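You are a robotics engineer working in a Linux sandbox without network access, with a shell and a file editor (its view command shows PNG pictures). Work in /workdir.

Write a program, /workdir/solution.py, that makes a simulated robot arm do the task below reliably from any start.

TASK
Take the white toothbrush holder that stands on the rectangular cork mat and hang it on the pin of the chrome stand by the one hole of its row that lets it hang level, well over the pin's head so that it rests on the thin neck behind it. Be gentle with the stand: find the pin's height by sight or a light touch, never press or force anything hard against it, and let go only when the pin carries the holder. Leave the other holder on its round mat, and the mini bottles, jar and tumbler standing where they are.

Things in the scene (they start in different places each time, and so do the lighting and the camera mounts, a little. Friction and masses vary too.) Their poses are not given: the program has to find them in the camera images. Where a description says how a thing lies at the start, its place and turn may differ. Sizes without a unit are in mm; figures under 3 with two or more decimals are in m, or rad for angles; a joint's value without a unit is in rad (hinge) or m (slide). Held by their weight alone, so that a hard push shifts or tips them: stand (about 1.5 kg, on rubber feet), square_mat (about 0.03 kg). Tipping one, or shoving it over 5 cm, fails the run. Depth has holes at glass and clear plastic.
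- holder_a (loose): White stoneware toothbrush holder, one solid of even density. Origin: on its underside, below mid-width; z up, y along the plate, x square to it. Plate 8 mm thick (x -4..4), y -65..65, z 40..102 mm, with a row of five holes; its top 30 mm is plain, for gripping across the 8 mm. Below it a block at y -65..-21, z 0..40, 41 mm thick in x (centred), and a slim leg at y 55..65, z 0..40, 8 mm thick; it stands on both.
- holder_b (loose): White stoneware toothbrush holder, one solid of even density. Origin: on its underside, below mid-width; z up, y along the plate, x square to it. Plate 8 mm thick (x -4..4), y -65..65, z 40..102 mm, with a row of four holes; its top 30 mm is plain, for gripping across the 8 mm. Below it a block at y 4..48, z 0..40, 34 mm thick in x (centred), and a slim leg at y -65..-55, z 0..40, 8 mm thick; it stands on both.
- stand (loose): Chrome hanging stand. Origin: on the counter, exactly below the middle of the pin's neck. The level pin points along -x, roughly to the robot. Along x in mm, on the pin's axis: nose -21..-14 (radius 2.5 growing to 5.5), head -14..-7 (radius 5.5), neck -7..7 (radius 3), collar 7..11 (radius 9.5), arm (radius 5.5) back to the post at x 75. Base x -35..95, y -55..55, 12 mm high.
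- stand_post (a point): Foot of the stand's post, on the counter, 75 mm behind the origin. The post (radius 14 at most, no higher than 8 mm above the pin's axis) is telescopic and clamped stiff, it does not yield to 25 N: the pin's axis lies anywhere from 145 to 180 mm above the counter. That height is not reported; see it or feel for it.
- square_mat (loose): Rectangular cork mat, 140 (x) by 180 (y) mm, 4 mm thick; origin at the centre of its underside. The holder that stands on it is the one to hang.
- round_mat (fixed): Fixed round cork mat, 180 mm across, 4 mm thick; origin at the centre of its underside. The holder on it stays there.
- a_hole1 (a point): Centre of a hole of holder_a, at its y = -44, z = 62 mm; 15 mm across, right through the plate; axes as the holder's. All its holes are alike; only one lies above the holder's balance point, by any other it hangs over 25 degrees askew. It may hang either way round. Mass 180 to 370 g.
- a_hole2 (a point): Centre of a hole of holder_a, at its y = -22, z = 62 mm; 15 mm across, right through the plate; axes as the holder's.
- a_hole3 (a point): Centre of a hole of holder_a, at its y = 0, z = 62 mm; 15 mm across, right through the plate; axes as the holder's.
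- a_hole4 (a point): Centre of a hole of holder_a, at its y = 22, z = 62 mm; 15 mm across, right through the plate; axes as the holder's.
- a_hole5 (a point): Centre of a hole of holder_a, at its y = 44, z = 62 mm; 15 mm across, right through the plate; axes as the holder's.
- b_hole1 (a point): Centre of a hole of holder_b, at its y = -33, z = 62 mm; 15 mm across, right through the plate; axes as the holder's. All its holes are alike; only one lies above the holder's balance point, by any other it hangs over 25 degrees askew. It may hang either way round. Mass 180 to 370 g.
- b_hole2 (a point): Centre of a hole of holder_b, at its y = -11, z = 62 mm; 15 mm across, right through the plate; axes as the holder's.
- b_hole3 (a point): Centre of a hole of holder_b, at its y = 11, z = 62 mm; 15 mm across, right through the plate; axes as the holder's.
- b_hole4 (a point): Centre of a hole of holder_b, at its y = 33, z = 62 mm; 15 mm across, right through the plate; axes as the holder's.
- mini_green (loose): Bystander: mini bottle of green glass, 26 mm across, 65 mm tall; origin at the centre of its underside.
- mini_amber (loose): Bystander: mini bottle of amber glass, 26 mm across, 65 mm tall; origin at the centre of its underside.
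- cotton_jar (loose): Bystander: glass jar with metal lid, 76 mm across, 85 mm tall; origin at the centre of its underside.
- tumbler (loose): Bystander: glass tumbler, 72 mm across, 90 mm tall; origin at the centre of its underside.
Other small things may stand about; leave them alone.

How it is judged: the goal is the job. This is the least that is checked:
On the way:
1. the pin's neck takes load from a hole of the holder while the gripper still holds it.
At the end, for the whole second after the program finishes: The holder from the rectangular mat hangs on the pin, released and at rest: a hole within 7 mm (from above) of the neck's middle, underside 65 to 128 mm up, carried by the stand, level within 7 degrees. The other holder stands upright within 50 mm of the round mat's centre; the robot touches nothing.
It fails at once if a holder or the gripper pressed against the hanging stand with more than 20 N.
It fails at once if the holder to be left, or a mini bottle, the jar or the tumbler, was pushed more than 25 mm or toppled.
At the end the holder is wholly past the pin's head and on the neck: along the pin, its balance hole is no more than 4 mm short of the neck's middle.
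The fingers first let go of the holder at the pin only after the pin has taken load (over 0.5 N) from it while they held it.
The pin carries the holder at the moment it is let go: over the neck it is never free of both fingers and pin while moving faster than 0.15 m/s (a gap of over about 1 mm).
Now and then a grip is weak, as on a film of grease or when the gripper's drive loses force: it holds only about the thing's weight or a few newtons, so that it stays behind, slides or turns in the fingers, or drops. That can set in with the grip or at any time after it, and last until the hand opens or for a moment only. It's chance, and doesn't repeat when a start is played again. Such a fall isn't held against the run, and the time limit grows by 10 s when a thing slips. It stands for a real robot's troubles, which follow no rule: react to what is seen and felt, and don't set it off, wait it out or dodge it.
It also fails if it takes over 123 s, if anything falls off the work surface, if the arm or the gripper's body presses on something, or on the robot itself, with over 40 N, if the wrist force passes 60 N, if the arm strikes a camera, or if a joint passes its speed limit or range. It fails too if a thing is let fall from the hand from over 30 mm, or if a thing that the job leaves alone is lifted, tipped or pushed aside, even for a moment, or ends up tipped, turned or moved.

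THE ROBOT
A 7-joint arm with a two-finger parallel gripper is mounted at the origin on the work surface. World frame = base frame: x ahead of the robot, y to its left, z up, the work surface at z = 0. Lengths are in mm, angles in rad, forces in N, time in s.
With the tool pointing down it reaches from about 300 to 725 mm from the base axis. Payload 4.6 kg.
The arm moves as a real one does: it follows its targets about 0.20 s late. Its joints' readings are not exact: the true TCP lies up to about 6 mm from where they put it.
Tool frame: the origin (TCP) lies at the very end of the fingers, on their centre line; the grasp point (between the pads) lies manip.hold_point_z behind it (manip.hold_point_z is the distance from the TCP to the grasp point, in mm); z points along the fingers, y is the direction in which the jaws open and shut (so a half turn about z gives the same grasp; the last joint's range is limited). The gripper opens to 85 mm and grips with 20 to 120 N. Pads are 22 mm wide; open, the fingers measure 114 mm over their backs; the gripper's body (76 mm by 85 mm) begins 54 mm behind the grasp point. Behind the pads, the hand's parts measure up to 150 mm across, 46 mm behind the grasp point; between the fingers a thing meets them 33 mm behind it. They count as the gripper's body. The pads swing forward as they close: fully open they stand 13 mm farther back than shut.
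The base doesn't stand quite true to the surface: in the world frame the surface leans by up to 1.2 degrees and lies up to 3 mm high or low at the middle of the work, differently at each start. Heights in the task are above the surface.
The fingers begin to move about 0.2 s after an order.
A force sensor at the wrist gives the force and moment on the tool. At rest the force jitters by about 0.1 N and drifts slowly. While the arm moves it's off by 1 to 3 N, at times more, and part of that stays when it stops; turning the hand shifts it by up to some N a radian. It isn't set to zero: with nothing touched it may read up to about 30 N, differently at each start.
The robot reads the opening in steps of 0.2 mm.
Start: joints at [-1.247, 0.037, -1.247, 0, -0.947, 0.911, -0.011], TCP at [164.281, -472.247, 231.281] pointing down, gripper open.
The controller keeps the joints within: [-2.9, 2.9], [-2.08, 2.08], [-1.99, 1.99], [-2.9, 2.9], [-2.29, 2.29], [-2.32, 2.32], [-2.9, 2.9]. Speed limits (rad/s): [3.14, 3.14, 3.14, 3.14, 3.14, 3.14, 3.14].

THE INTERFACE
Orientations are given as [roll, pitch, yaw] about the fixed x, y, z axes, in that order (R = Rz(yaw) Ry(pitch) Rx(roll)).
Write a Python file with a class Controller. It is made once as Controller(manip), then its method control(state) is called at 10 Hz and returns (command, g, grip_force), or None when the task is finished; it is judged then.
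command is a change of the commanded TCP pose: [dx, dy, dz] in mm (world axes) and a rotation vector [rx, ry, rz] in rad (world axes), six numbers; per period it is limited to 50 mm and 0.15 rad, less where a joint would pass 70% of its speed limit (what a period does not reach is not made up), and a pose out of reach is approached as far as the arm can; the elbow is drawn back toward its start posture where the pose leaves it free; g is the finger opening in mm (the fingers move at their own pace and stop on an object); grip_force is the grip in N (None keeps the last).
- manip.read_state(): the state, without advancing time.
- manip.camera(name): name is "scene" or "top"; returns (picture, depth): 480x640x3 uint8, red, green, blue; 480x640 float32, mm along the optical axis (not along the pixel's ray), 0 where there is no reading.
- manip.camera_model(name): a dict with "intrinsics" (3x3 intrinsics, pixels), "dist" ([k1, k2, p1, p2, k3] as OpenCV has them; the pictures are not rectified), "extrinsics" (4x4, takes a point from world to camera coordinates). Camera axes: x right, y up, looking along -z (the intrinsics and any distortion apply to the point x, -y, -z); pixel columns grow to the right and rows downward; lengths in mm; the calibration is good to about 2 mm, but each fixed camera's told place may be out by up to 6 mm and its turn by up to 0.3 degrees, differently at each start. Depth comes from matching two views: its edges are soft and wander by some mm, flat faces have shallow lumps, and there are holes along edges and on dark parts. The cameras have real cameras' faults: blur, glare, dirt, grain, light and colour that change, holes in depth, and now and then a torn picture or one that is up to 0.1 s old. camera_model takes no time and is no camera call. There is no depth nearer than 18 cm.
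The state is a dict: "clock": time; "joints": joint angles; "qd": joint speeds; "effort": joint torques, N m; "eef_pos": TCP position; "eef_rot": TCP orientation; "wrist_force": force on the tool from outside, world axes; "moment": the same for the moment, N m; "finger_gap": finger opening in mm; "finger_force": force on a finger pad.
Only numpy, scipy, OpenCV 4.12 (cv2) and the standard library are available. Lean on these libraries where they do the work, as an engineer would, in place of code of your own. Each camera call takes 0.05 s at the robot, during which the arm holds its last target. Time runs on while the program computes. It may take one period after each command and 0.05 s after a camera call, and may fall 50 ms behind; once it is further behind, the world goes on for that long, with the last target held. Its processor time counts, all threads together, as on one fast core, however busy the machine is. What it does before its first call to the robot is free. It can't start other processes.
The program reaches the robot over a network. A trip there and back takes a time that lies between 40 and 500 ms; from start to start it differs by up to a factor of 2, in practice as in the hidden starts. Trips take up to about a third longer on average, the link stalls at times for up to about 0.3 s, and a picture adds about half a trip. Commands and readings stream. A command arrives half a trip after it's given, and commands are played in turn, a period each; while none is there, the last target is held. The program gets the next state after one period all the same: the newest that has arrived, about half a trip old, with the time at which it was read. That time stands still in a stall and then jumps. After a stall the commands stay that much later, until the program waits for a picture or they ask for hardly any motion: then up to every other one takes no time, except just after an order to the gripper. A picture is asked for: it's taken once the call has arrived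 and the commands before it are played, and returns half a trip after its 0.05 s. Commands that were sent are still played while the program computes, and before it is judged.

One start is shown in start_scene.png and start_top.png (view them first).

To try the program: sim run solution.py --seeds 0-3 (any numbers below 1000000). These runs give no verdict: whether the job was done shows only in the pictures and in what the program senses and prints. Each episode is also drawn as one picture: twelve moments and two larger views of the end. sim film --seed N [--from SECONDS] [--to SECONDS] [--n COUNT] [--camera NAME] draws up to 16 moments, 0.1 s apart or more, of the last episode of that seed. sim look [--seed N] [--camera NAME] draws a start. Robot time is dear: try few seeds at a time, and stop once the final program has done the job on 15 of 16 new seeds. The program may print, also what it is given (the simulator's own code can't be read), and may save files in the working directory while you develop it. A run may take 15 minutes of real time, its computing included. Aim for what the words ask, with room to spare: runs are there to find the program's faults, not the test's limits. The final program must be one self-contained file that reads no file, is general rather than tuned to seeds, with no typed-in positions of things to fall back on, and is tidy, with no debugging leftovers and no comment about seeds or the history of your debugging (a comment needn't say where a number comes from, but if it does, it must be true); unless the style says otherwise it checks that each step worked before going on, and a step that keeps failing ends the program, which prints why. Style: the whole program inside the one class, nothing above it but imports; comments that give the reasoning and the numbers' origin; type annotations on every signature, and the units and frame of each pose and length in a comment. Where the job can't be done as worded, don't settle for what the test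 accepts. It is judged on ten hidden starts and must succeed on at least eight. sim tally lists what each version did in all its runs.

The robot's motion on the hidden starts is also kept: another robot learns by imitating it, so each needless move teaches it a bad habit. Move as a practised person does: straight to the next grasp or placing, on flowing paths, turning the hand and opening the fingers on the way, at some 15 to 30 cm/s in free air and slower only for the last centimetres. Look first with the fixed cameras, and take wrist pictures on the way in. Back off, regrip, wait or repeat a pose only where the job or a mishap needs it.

View /workdir/start_scene.png

View /workdir/start_top.png

```bash
cd /workdir; ls -la; sim --help; sim run --help; sim film --help; sim look --help; nproc; python3 -c "import matplotlib; print(matplotlib.__version__)"
```

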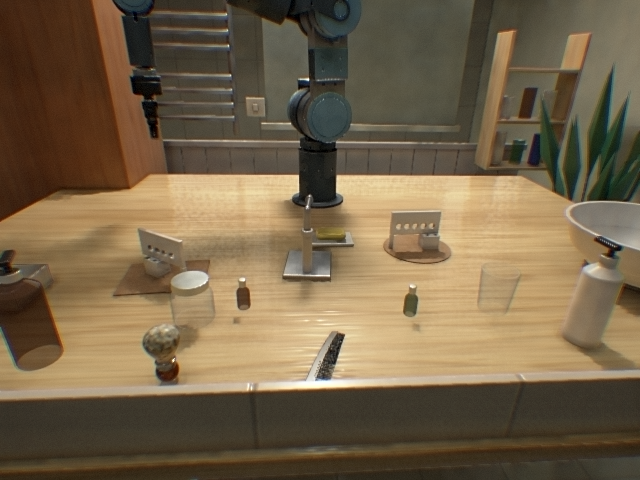

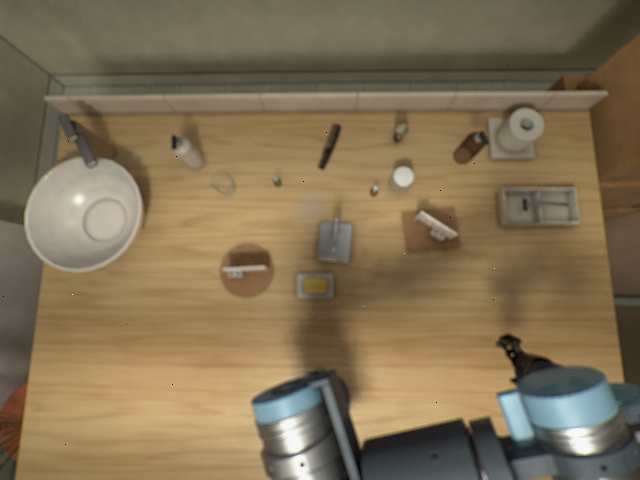

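```text
total 804
drwxr-xr-x  3 agent agent   4096 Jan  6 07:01 .
drwxr-xr-x 23 root  root    4096 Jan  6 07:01 ..
drwxr-xr-x  2 agent agent   4096 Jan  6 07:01 pics
-rw-r--r--  1 agent agent 405636 Jan  1  1970 start_scene.png
-rw-r--r--  1 agent agent 400717 Jan  1  1970 start_top.png
usage: sim [-h] {run,look,film,tally} ...

positional arguments:
  {run,look,film,tally}

options:
  -h, --help            show this help message and exit
usage: sim run [-h] [--seeds SEEDS] [--film] program

positional arguments:
  program

options:
  -h, --help     show this help message and exit
  --seeds SEEDS
  --film
usage: sim film [-h] [--seed SEED] [--from START] [--to STOP] [--n N]
                [--camera CAMERA]

options:
  -h, --help       show this help message and exit
  --seed SEED
  --from START
  --to STOP
  --n N
  --camera CAMERA
usage: sim look [-h] [--seed SEED] [--camera CAMERA]

options:
  -h, --help       show this help message and exit
  --seed SEED
  --camera CAMERA
4
Traceback (most recent call last):
  File "<string>", line 1, in <module>
    import matplotlib; print(matplotlib.__version__)
    ^^^^^^^^^^^^^^^^^
ModuleNotFoundError: No module named 'matplotlib'
```

```bash
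cd /workdir; mkdir -p data; cat > grab.py <<'E'
import numpy as np, pickle, time, os
class Controller:
    def __init__(s, manip):
        s.m=manip; s.n=0
        print([a for a in dir(manip) if not a.startswith('_')], manip.hold_point_z)
    def control(s, st):
        m=s.m
        d={'st':st}
        for n in ('scene','top'):
            d[n+'_m']=m.camera_model(n); d[n]=[]
        for i in range(4):
            for n in ('scene','top'):
                d[n].append(m.camera(n)); print(m.read_state()['clock'],end=' ')
        k=len(os.listdir('data'))
        pickle.dump(d,open('data/g%d_%d.pkl'%(k,os.getpid()),'wb'))
        print(k,st); print(d['scene_m'],d['top_m'])
        return None
E
time sim run grab.py --seeds 0-7; ls data pics
```

```text
seed 0: ran (5.65 s)
  peaks (forces smoothed over 0.04 s; joint_speed as a share of its limit): {'wrist_N': 0.03, 'joint_speed': 0.0}
  printed:
    ['Unreachable', 'camera', 'camera_model', 'hold_point_z', 'read_state'] 18.700000000000003
    0.3667 0.9083 1.4417 1.9833 2.5333 3.0917 3.6417 4.1917 0 {'clock': 0.0, 'joints': array([-1.24731092e+00,  3.71344517e-02, -1.24718750e+00,  6.34882833e-05,
           -9.47194428e-01,  9.10667915e-01, -1.12765538e-02]), 'qd': array([-3.58489512e-03, -2.53066500e-03, -3.03562726e-03,  3.85661717e-05,
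            1.99208637e-03,  5.65553978e-03,  5.34286445e-04]), 'effort': array([ -0.28723973, -54.64032869,  48.20425244,  -2.4359681 ,
             5.43695174,  -0.05543739,   0.06401581]), 'eef_pos': array([ 164.24561752, -472.06622874,  231.0509978 ]), 'eef_rot': array([-3.14152511e+00,  5.90915703e-04, -1.23605029e+00]), 'wrist_force': array([  7.85459641,  15.39814538, -25.81113266]), 'moment': array([ 0.51483528, -0.01683706,  0.14468669]), 'finger_force': 0.0, 'finger_gap': 85.412}
    {'intrinsics': array([[386.7 ,   0.  , 327.84],
           [  0.  , 386.17, 244.24],
           [  0.  ,   0.  ,   1.  ]]), 'dist': array([0., 0., 0., 0., 0.]), 'extrinsics': array([[ 7.50268191e-02,  9.97029094e-01,  1.74345053e-02,
            -2.53110264e+01],
           [-4.32643653e-01,  1.67941583e-02,  9.01408579e-01,
             1.69109255e+02],
           [ 8.98437781e-01, -7.51727464e-02,  4.32618322e-01,
            -1.40215008e+03],
           [ 0.00000000e+00,  0.00000000e+00,  0.00000000e+00,
             1.00000000e+00]])} {'intrinsics': array([[366.35,   0.  , 321.98],
           [  0.  , 366.46, 233.03],
           [  0.  ,   0.  ,   1.  ]]), 'dist': array([-0.0326 ,  0.03686, -0.00016, -0.00024, -0.01284]), 'extrinsics': array([[-7.29725586e-03, -9.99929676e-01, -9.34840966e-03,
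            -2.56436727e+01],
           [ 9.82910949e-01, -8.89204010e-03,  1.83866792e-01,
            -5.43233832e+02],
           [-1.83936988e-01, -7.84693119e-03,  9.82906715e-01,
            -1.11312373e+03],
           [ 0.00000000e+00,  0.00000000e+00,  0.00000000e+00,
             1.00000000e+00]])}
seed 1: ran (5.69 s)
  peaks (forces smoothed over 0.04 s; joint_speed as a share of its limit): {'wrist_N': 0.07, 'joint_speed': 0.0}
  printed:
    ['Unreachable', 'camera', 'camera_model', 'hold_point_z', 'read_state'] 18.700000000000003
    0.3917 0.95 1.4917 2.0333 2.575 3.1417 3.6833 4.225 1 {'clock': 0.0, 'joints': array([-1.24730352e+00,  3.71424584e-02, -1.24720841e+00,  4.49188656e-05,
           -9.47187629e-01,  9.10706973e-01, -1.13063461e-02]), 'qd': array([-0.0030965 , -0.00106902,  0.0035167 ,  0.00304305,  0.00213972,
            0.002093  ,  0.00173033]), 'effort': array([ 7.40167200e-01, -5.49880272e+01,  4.82682936e+01, -2.71644000e+00,
            5.44877290e+00, -4.27729948e-03,  6.29190402e-02]), 'eef_pos': array([ 164.2348809 , -472.04977094,  231.03764163]), 'eef_rot': array([-3.14154221e+00,  6.52291518e-04, -1.23601835e+00]), 'wrist_force': array([  2.37636641, -14.46445676,  -6.6499475 ]), 'moment': array([ 0.04206566, -0.0152148 ,  0.03166324]), 'finger_force': 0.0, 'finger_gap': 85.412}
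    {'intrinsics': array([[386.7 ,   0.  , 327.84],
           [  0.  , 386.17, 244.24],
           [  0.  ,   0.  ,   1.  ]]), 'dist': array([0., 0., 0., 0., 0.]), 'extrinsics': array([[ 1.10888124e-01,  9.93814988e-01,  5.96595415e-03,
            -5.31486448e+01],
           [-3.85817078e-01,  3.75150738e-02,  9.21812238e-01,
             1.52600185e+02],
           [ 9.15887005e-01, -1.04519797e-01,  3.87590771e-01,
            -1.39690895e+03],
           [ 0.00000000e+00,  0.00000000e+00,  0.00000000e+00,
             1.00000000e+00]])} {'intrinsics': array([[366.35,   0.  , 321.98],
           [  0.  , 366.46, 233.03],
           [  0.  ,   0.  ,   1.  ]]), 'dist': array([-0.0326 ,  0.03686, -0.00016, -0.00024, -0.01284]), 'extrinsics': array([[-1.98806472e-02, -9.99797397e-01, -3.15047823e-03,
            -3.59708395e+00],
           [ 9.84159891e-01, -2.01247292e-02,  1.76137176e-01,
            -5.40354993e+02],
           [-1.76164893e-01,  4.01146745e-04,  9.84360589e-01,
            -1.13820708e+03],
           [ 0.00000000e+00,  0.00000000e+00,  0.00000000e+00,
             1.00000000e+00]])}
seed 2: ran (7.88 s)
  peaks (forces smoothed over 0.04 s; joint_speed as a share of its limit): {'wrist_N': 0.05, 'joint_speed': 0.0}
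  printed:
    ['Unreachable', 'camera', 'camera_model', 'hold_point_z', 'read_state'] 18.700000000000003
    0.55 1.3833 2.2 3.0167 3.8167 4.65 5.4583 6.3333 3 {'clock': 0.0, 'joints': array([-1.24727376e+00,  3.71409717e-02, -1.24702747e+00,  6.25260751e-05,
           -9.47206460e-01,  9.10720023e-01, -1.12963162e-02]), 'qd': array([ 0.00227376,  0.00055323,  0.00312254, -0.00253202,  0.00164863,
            0.00078662,  0.00060769]), 'effort': array([-5.27984822e-01, -5.45213017e+01,  5.24963117e+01, -2.47513139e+00,
            7.31864107e+00, -5.63204681e-02, -1.11191943e-02]), 'eef_pos': array([ 164.27214276, -472.08832103,  231.12476952]), 'eef_rot': array([-3.14152703e+00,  5.01563831e-04, -1.23599363e+00]), 'wrist_force': array([ -0.58457136,  -5.68866315, -22.09318729]), 'moment': array([ 0.12371146, -0.3301205 ,  0.08041753]), 'finger_force': 0.0, 'finger_gap': 85.412}
    {'intrinsics': array([[386.7 ,   0.  , 327.84],
           [  0.  , 386.17, 244.24],
           [  0.  ,   0.  ,   1.  ]]), 'dist': array([0., 0., 0., 0., 0.]), 'extrinsics': array([[ 6.19503608e-02,  9.98052726e-01, -7.27379181e-03,
            -2.85041904e+00],
           [-4.26278290e-01,  3.30478691e-02,  9.03988195e-01,
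             1.81164940e+02],
           [ 9.02468267e-01, -5.29017354e-02,  4.27495537e-01,
            -1.41279155e+03],
           [ 0.00000000e+00,  0.00000000e+00,  0.00000000e+00,
             1.00000000e+00]])} {'intrinsics': array([[366.35,   0.  , 321.98],
           [  0.  , 366.46, 233.03],
           [  0.  ,   0.  ,   1.  ]]), 'dist': array([-0.0326 ,  0.03686, -0.00016, -0.00024, -0.01284]), 'extrinsics': array([[ 1.43006722e-02, -9.99799388e-01,  1.40240762e-02,
            -3.68819333e+01],
           [ 9.81408753e-01,  1.67195578e-02,  1.91199673e-01,
            -5.44639984e+02],
           [-1.91395793e-01,  1.10290673e-02,  9.81450972e-01,
            -1.13269703e+03],
           [ 0.00000000e+00,  0.00000000e+00,  0.00000000e+00,
             1.00000000e+00]])}
seed 3: ran (7.37 s)
  peaks (forces smoothed over 0.04 s; joint_speed as a share of its limit): {'wrist_N': 0.03, 'joint_speed': 0.0}
  printed:
    ['Unreachable', 'camera', 'camera_model', 'hold_point_z', 'read_state'] 18.700000000000003
    0.5083 1.2583 2.0417 2.8167 3.5583 4.3333 5.0917 5.8333 2 {'clock': 0.0, 'joints': array([-1.24728406e+00,  3.71352698e-02, -1.24721415e+00,  6.35295284e-05,
           -9.47166351e-01,  9.10698284e-01, -1.12914226e-02]), 'qd': array([ 0.00038781,  0.00094198, -0.0011426 , -0.00159345, -0.00040836,
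           -0.00281113,  0.00011509]), 'effort': array([-1.01611856e+00, -5.53190032e+01,  4.82258349e+01, -2.66081293e+00,
            5.36610541e+00,  3.21596624e-02,  7.74002664e-02]), 'eef_pos': array([ 164.2559041 , -472.05460953,  231.04063134]), 'eef_rot': array([-3.14152472e+00,  6.20674442e-04, -1.23600854e+00]), 'wrist_force': array([ 7.2026303 , -0.15682069,  0.42289647]), 'moment': array([-0.00785013, -0.09536983,  0.054475  ]), 'finger_force': 0.0, 'finger_gap': 85.412}
    {'intrinsics': array([[386.7 ,   0.  , 327.84],
           [  0.  , 386.17, 244.24],
           [  0.  ,   0.  ,   1.  ]]), 'dist': array([0., 0., 0., 0., 0.]), 'extrinsics': array([[ 7.67546260e-02,  9.97049974e-01,  2.78285599e-04,
            -1.37810031e+01],
           [-4.44078738e-01,  3.39360481e-02,  8.95344860e-01,
             1.94067139e+02],
           [ 8.92694126e-01, -6.88454406e-02,  4.45373443e-01,
            -1.40818829e+03],
           [ 0.00000000e+00,  0.00000000e+00,  0.00000000e+00,
             1.00000000e+00]])} {'intrinsics': array([[366.35,   0.  , 321.98],
           [  0.  , 366.46, 233.03],
           [  0.  ,   0.  ,   1.  ]]), 'dist': array([-0.0326 ,  0.03686, -0.00016, -0.00024, -0.01284]), 'extrinsics': array([[ 2.33204362e-02, -9.99658191e-01, -1.18176930e-02,
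            -1.51170807e+01],
           [ 9.83830520e-01,  2.08482999e-02,  1.77884392e-01,
            -5.21524760e+02],
           [-1.77577211e-01, -1.57749487e-02,  9.83980429e-01,
            -1.13756826e+03],
           [ 0.00000000e+00,  0.00000000e+00,  0.00000000e+00,
             1.00000000e+00]])}
seed 4: ran (6.87 s)
  peaks (forces smoothed over 0.04 s; joint_speed as a share of its limit): {'wrist_N': 0.12, 'joint_speed': 0.0}
  printed:
    ['Unreachable', 'camera', 'camera_model', 'hold_point_z', 'read_state'] 18.700000000000003
    0.5 1.2 1.8833 2.5833 3.275 3.95 4.65 5.3583 5 {'clock': 0.0, 'joints': array([-1.24729871e+00,  3.71369847e-02, -1.24720321e+00,  6.96858257e-05,
           -9.47183367e-01,  9.10697035e-01, -1.13243418e-02]), 'qd': array([-0.00123799, -0.0026998 , -0.00162628,  0.0008054 ,  0.00065694,
           -0.00126611,  0.00025013]), 'effort': array([ 6.82625816e-01, -5.53299263e+01,  4.81994190e+01, -2.29651102e+00,
            7.16224207e+00,  7.72524290e-02, -2.79354325e-02]), 'eef_pos': array([ 164.25055859, -472.05267332,  231.04321631]), 'eef_rot': array([-3.14151872e+00,  6.27153098e-04, -1.23598853e+00]), 'wrist_force': array([-17.78072199,  -1.37083182,  -5.4452584 ]), 'moment': array([-0.06774573,  0.48510903,  0.13772083]), 'finger_force': 0.0, 'finger_gap': 85.412}
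    {'intrinsics': array([[386.7 ,   0.  , 327.84],
           [  0.  , 386.17, 244.24],
           [  0.  ,   0.  ,   1.  ]]), 'dist': array([0., 0., 0., 0., 0.]), 'extrinsics': array([[ 7.91748991e-02,  9.96767436e-01, -1.36387034e-02,
            -4.10432687e+01],
           [-3.90342560e-01,  4.35888966e-02,  9.19637262e-01,
             1.33632846e+02],
           [ 9.17258972e-01, -6.74884210e-02,  3.92531899e-01,
            -1.41778271e+03],
           [ 0.00000000e+00,  0.00000000e+00,  0.00000000e+00,
             1.00000000e+00]])} {'intrinsics': array([[366.35,   0.  , 321.98],
           [  0.  , 366.46, 233.03],
           [  0.  ,   0.  ,   1.  ]]), 'dist': array([-0.0326 ,  0.03686, -0.00016, -0.00024, -0.01284]), 'extrinsics': array([[ 1.16390771e-02, -9.99882962e-01, -9.92942177e-03,
            -1.58200103e+01],
           [ 9.83208756e-01,  9.63533366e-03,  1.82229804e-01,
            -5.43289904e+02],
           [-1.82112803e-01, -1.18836812e-02,  9.83205830e-01,
            -1.14144048e+03],
           [ 0.00000000e+00,  0.00000000e+00,  0.00000000e+00,
             1.00000000e+00]])}
seed 5: ran (5.78 s)
  peaks (forces smoothed over 0.04 s; joint_speed as a share of its limit): {'wrist_N': 0.09, 'joint_speed': 0.0}
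  printed:
    ['Unreachable', 'camera', 'camera_model', 'hold_point_z', 'read_state'] 18.700000000000003
    0.3833 0.9417 1.5083 2.075 2.6333 3.1917 3.6833 4.3167 4 {'clock': 0.0, 'joints': array([-1.24728762e+00,  3.71366373e-02, -1.24720692e+00,  3.76039792e-05,
           -9.47185657e-01,  9.10680844e-01, -1.13287609e-02]), 'qd': array([-0.00183181, -0.0041819 ,  0.00109363, -0.00011117,  0.00142997,
           -0.00452597, -0.00197254]), 'effort': array([ -0.37502912, -54.31856162,  48.17303501,  -3.10682306,
             7.31612399,  -0.08832565,   0.09235812]), 'eef_pos': array([ 164.24276983, -472.05902424,  231.04154102]), 'eef_rot': array([-3.14154961e+00,  6.16960100e-04, -1.23598211e+00]), 'wrist_force': array([  3.6490652 , -18.15694865,  -3.50487296]), 'moment': array([-1.23180236, -0.13787641, -0.55313947]), 'finger_force': 0.0, 'finger_gap': 85.412}
    {'intrinsics': array([[386.7 ,   0.  , 327.84],
           [  0.  , 386.17, 244.24],
           [  0.  ,   0.  ,   1.  ]]), 'dist': array([0., 0., 0., 0., 0.]), 'extrinsics': array([[ 7.63783120e-02,  9.96410147e-01,  3.65126448e-02,
            -2.10513079e+01],
           [-4.14856603e-01, -1.54181394e-03,  9.09885499e-01,
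             1.59248327e+02],
           [ 9.06675440e-01, -8.46430303e-02,  4.13249567e-01,
            -1.40454012e+03],
           [ 0.00000000e+00,  0.00000000e+00,  0.00000000e+00,
             1.00000000e+00]])} {'intrinsics': array([[366.35,   0.  , 321.98],
           [  0.  , 366.46, 233.03],
           [  0.  ,   0.  ,   1.  ]]), 'dist': array([-0.0326 ,  0.03686, -0.00016, -0.00024, -0.01284]), 'extrinsics': array([[-1.60282335e-02, -9.99871339e-01, -6.32935381e-04,
            -1.82572437e+01],
           [ 9.83564794e-01, -1.58806865e-02,  1.79855776e-01,
            -5.32885388e+02],
           [-1.79842687e-01,  2.26023742e-03,  9.83692787e-01,
            -1.12507255e+03],
           [ 0.00000000e+00,  0.00000000e+00,  0.00000000e+00,
             1.00000000e+00]])}
seed 6: ran (5.83 s)
  peaks (forces smoothed over 0.04 s; joint_speed as a share of its limit): {'wrist_N': 0.04, 'joint_speed': 0.0}
  printed:
    ['Unreachable', 'camera', 'camera_model', 'hold_point_z', 'read_state'] 18.700000000000003
    0.3917 0.9583 1.525 2.1 2.6667 3.2333 3.7917 4.3667 6 {'clock': 0.0, 'joints': array([-1.24731843e+00,  3.71280184e-02, -1.24720745e+00,  5.08658914e-05,
           -9.47210312e-01,  9.10716682e-01, -1.13026789e-02]), 'qd': array([ 0.00027158, -0.00286748, -0.00090085,  0.00081262,  0.00121337,
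           -0.00035298,  0.00034305]), 'effort': array([ 6.02231707e-01, -5.47646748e+01,  4.82198544e+01, -2.82221579e+00,
            5.35678590e+00, -5.19971220e-03,  1.44218010e-02]), 'eef_pos': array([ 164.22646771, -472.03940812,  231.04280079]), 'eef_rot': array([-3.14153632e+00,  6.69217481e-04, -1.23603524e+00]), 'wrist_force': array([-8.16234591, 20.39536021,  2.29530995]), 'moment': array([ 0.63634266,  0.32103608, -0.58914574]), 'finger_force': 0.0, 'finger_gap': 85.412}
    {'intrinsics': array([[386.7 ,   0.  , 327.84],
           [  0.  , 386.17, 244.24],
           [  0.  ,   0.  ,   1.  ]]), 'dist': array([0., 0., 0., 0., 0.]), 'extrinsics': array([[ 9.45410745e-02,  9.95509039e-01,  4.87219467e-03,
            -4.41625178e+01],
           [-4.11024162e-01,  3.45755272e-02,  9.10968535e-01,
             1.57505829e+02],
           [ 9.06708952e-01, -8.81265338e-02,  4.12447076e-01,
            -1.40473816e+03],
           [ 0.00000000e+00,  0.00000000e+00,  0.00000000e+00,
             1.00000000e+00]])} {'intrinsics': array([[366.35,   0.  , 321.98],
           [  0.  , 366.46, 233.03],
           [  0.  ,   0.  ,   1.  ]]), 'dist': array([-0.0326 ,  0.03686, -0.00016, -0.00024, -0.01284]), 'extrinsics': array([[ 1.26352128e-02, -9.99920166e-01, -1.13305570e-04,
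            -3.81811062e+01],
           [ 9.87932908e-01,  1.24662456e-02,  1.54379930e-01,
            -5.47494749e+02],
           [-1.54366193e-01, -2.06256157e-03,  9.88011551e-01,
            -1.13967124e+03],
           [ 0.00000000e+00,  0.00000000e+00,  0.00000000e+00,
             1.00000000e+00]])}
seed 7: ran (5.63 s)
  peaks (forces smoothed over 0.04 s; joint_speed as a share of its limit): {'wrist_N': 0.04, 'joint_speed': 0.0}
  printed:
    ['Unreachable', 'camera', 'camera_model', 'hold_point_z', 'read_state'] 18.700000000000003
    0.3833 0.9083 1.45 1.9833 2.5417 3.0917 3.6417 4.175 7 {'clock': 0.0, 'joints': array([-1.24730272e+00,  3.71440153e-02, -1.24703881e+00,  3.34159862e-05,
           -9.47187292e-01,  9.10684975e-01, -1.13035620e-02]), 'qd': array([-5.39479850e-05, -6.55763557e-04,  3.89863478e-03, -1.94708250e-03,
            1.46537053e-03,  1.36170569e-03, -1.30471165e-03]), 'effort': array([ -0.70215904, -54.54499989,  52.45086187,  -2.45207001,
             5.43184896,  -0.13502991,   0.06914032]), 'eef_pos': array([ 164.25116463, -472.11393364,  231.11999483]), 'eef_rot': array([-3.14155539e+00,  4.62051664e-04, -1.23602359e+00]), 'wrist_force': array([  4.26750552, -14.34190867,   1.62397549]), 'moment': array([-0.34413238, -0.11308891, -0.12797781]), 'finger_force': 0.0, 'finger_gap': 85.412}
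    {'intrinsics': array([[386.7 ,   0.  , 327.84],
           [  0.  , 386.17, 244.24],
           [  0.  ,   0.  ,   1.  ]]), 'dist': array([0., 0., 0., 0., 0.]), 'extrinsics': array([[ 9.52744057e-02,  9.95419769e-01, -7.89125127e-03,
            -2.14596474e+01],
           [-4.09648364e-01,  4.64310818e-02,  9.11061124e-01,
             1.63569511e+02],
           [ 9.07254653e-01, -8.35681690e-02,  4.12195774e-01,
            -1.38430147e+03],
           [ 0.00000000e+00,  0.00000000e+00,  0.00000000e+00,
             1.00000000e+00]])} {'intrinsics': array([[366.35,   0.  , 321.98],
           [  0.  , 366.46, 233.03],
           [  0.  ,   0.  ,   1.  ]]), 'dist': array([-0.0326 ,  0.03686, -0.00016, -0.00024, -0.01284]), 'extrinsics': array([[ 2.95853345e-02, -9.99189189e-01, -2.73070080e-02,
            -2.02974530e+01],
           [ 9.78136352e-01,  2.33143024e-02,  2.06653624e-01,
            -5.36173805e+02],
           [-2.05849423e-01, -3.28238938e-02,  9.78033030e-01,
            -1.10935075e+03],
           [ 0.00000000e+00,  0.00000000e+00,  0.00000000e+00,
             1.00000000e+00]])}
8 run
data:
g0_882.pkl
g1_883.pkl
g2_884.pkl
g3_881.pkl
g4_2532.pkl
g5_2529.pkl
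g6_2535.pkl
g7_2538.pkl

pics:

real	0m25.625s
user	0m0.026s
sys	0m0.007s
```

```bash
cd /workdir; cat > util.py <<'E'
import numpy as np, pickle, glob, cv2
def load(i): return pickle.load(open(glob.glob('data/g%d_*'%i)[0],'rb'))
def cloud(dep,m):
    K=m['intrinsics'];E=m['extrinsics']
    u,v=np.meshgrid(np.arange(640.),np.arange(480.))
    n=cv2.undistortPoints(np.stack([u,v],-1).reshape(-1,1,2),K,m['dist']).reshape(480,640,2)
    P=np.stack([n[...,0]*dep,-n[...,1]*dep,-dep],-1)
    return (P-E[:3,3])@E[:3,:3]
def cm(z,a,b,valid):
    c=cv2.applyColorMap(np.clip((z-a)/(b-a)*255,0,255).astype(np.uint8),cv2.COLORMAP_TURBO);c[~valid]=0;return c
E
cat > v1.py <<'E'
from util import *
for name,(x0,x1,y0,y1) in (('scene',(90,530,150,340)),('top',(160,500,150,330))):
  for g in range(2):
    rows=[]
    for i in range(4*g,4*g+4):
        d=load(i);im,dep=d[name][0];P=cloud(dep,d[name+'_m'])
        E=d[name+'_m']['extrinsics'];print(-E[:3,3]@E[:3,:3])
        r=np.hstack([im[y0:y1,x0:x1,::-1],cm(P[...,2],-10,190,dep>0)[y0:y1,x0:x1]])
        rows.append(cv2.resize(r,None,fx=2,fy=2,interpolation=cv2.INTER_NEAREST))
    cv2.imwrite(f'pics/{name}{g}.png',np.vstack(rows))
E
python3 v1.py
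```

View /workdir/pics/scene0.png

View /workdir/pics/top0.png

```text
[1334.80765674  -83.00769013  454.60056659]
[1344.18006812  -98.9095277   401.07738231]
[1344.32026358  -89.79286658  453.41648799]
[1352.40281049  -77.88137166  440.17038373]
[1341.13511229  -97.66326369  436.29649131]
[1355.88609166  -60.5982308   433.07141753]
[1342.60253526  -85.27636608  436.1124601 ]
[1324.96449172 -101.91689174  421.41205133]
[ 329.01872812  -39.20693165 1193.73972016]
[ 331.21206906  -14.01426501 1215.5714667 ]
[ 311.43831258  -22.18408996 1211.93737468]
[ 318.24843809  -15.27580284 1216.33882292]
[ 321.49860543  -24.17454945 1202.55671086]
[ 326.48059552  -24.14789405 1221.11746457]
[ 365.44379463  -33.70349614 1210.52622777]
[ 296.6923851   -44.19368845 1195.22966848]
```

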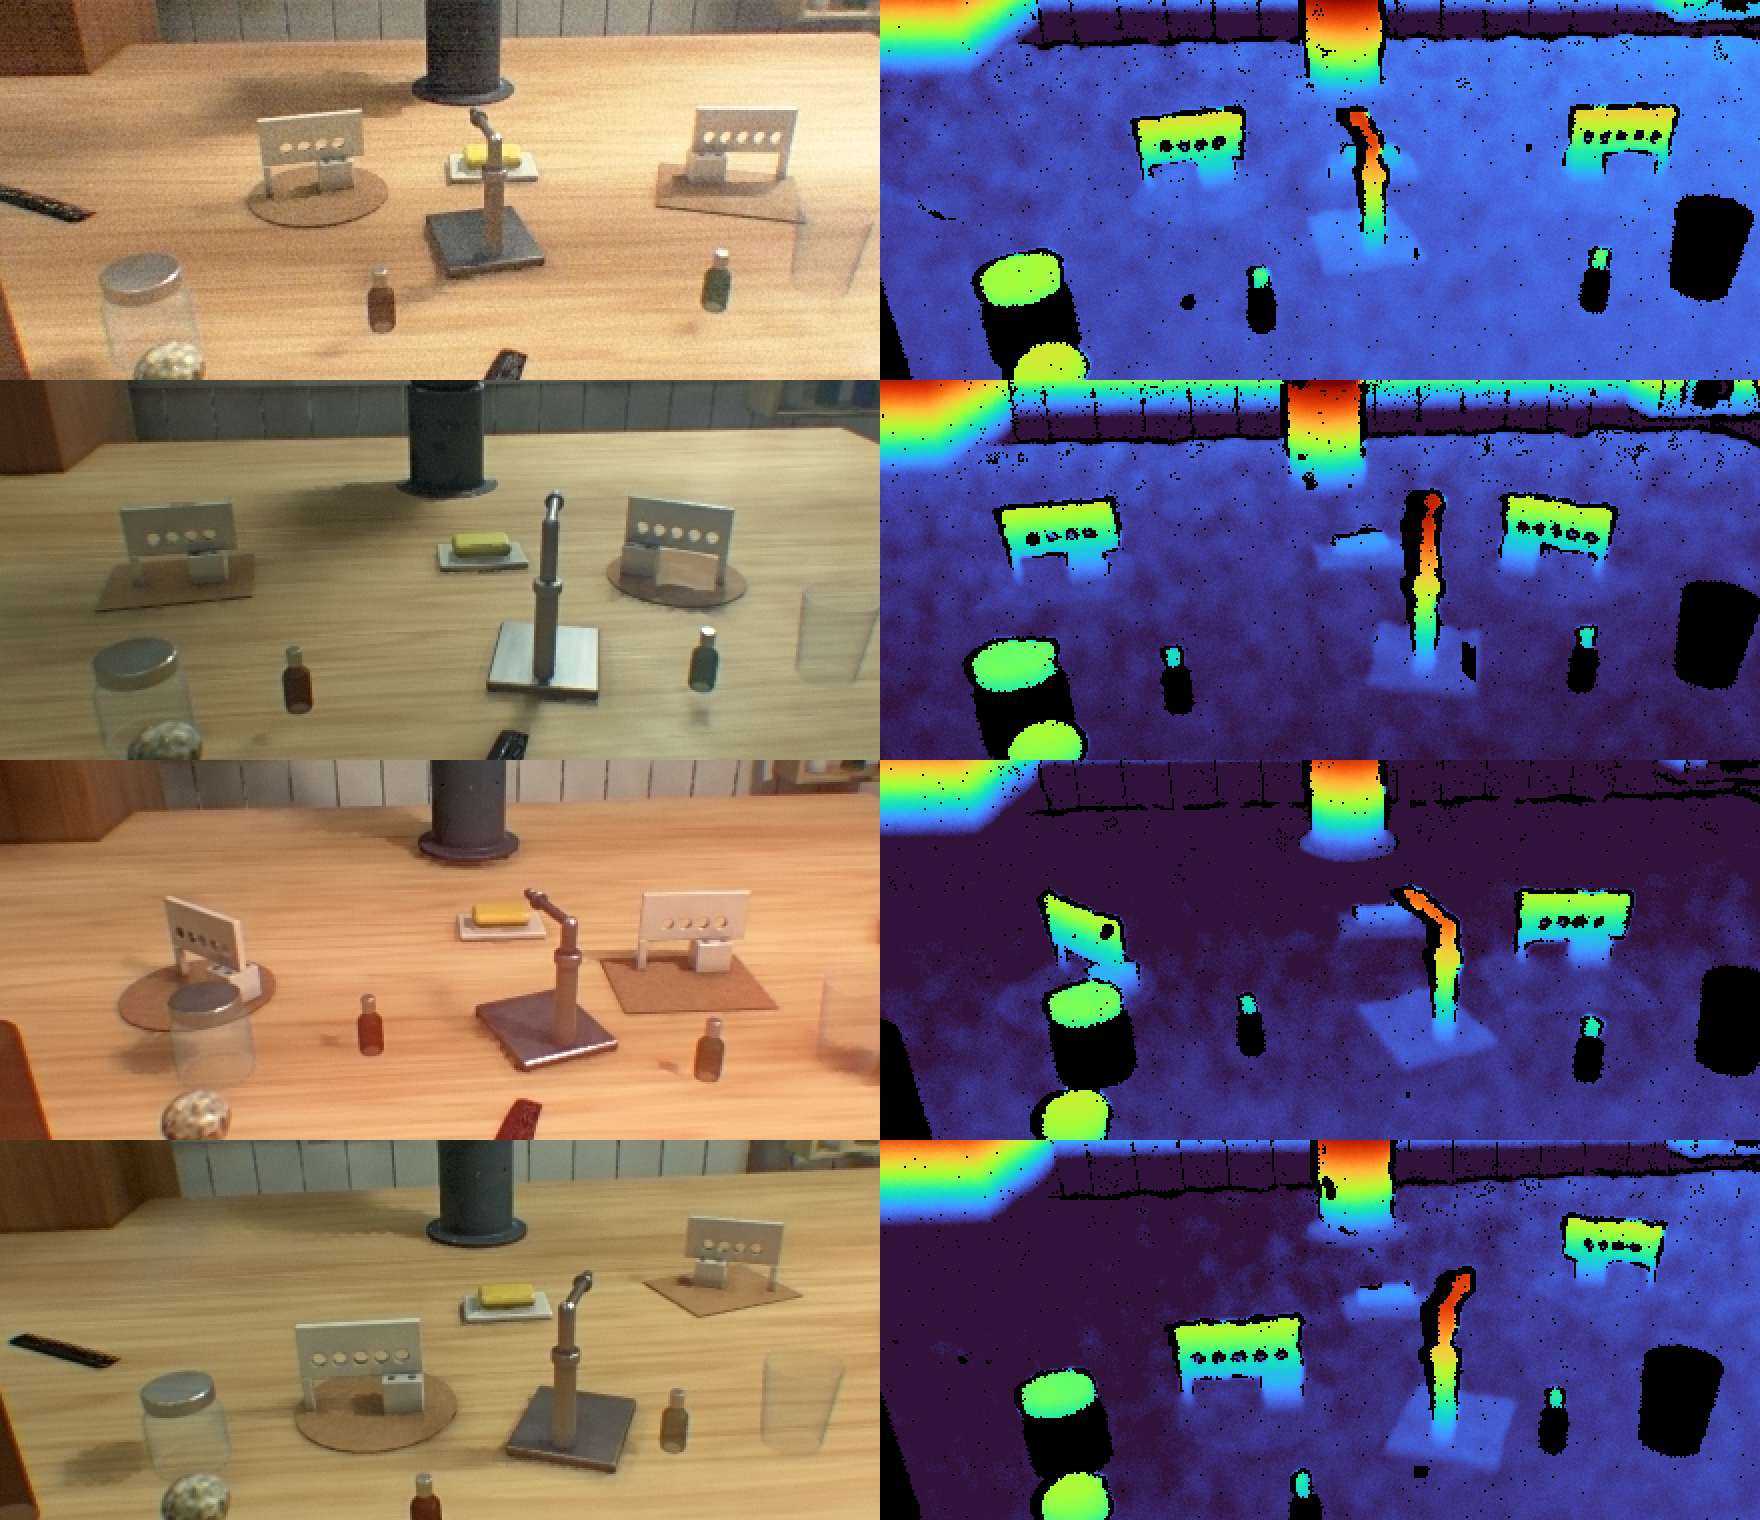

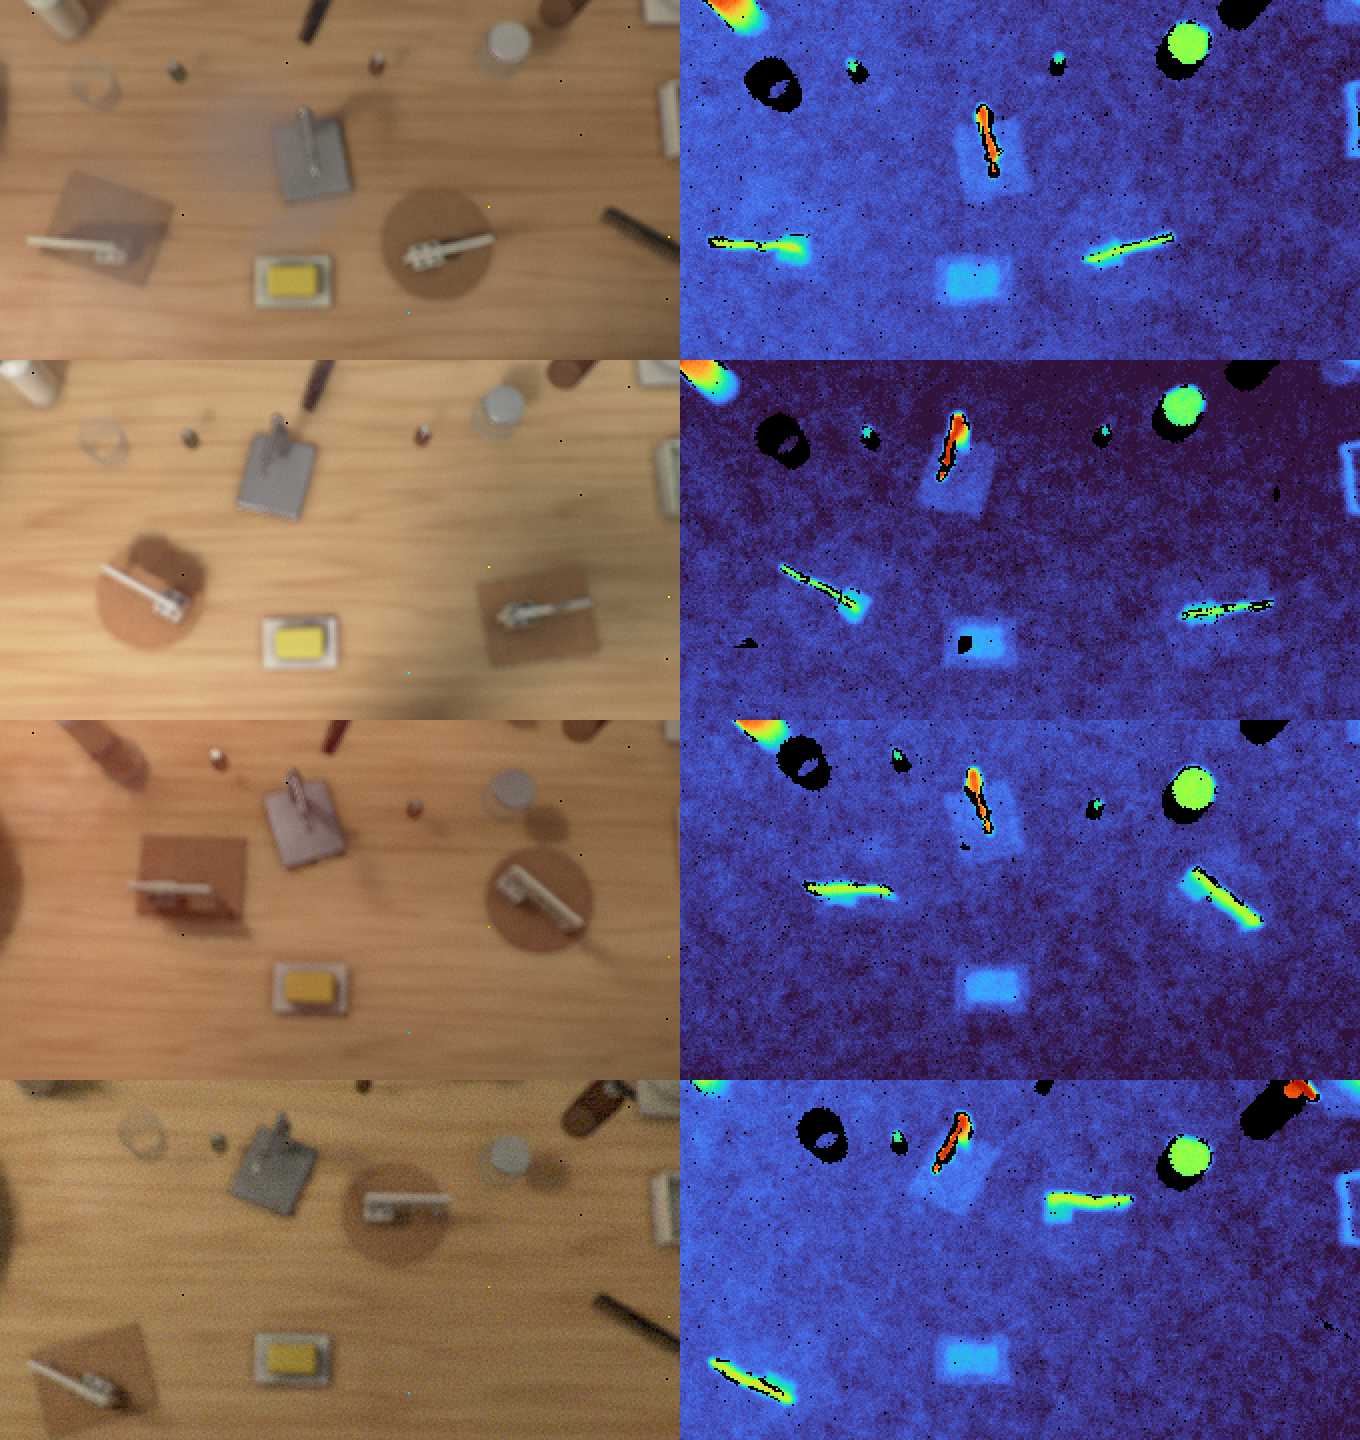

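View /workdir/pics/scene1.png

View /workdir/pics/top1.png

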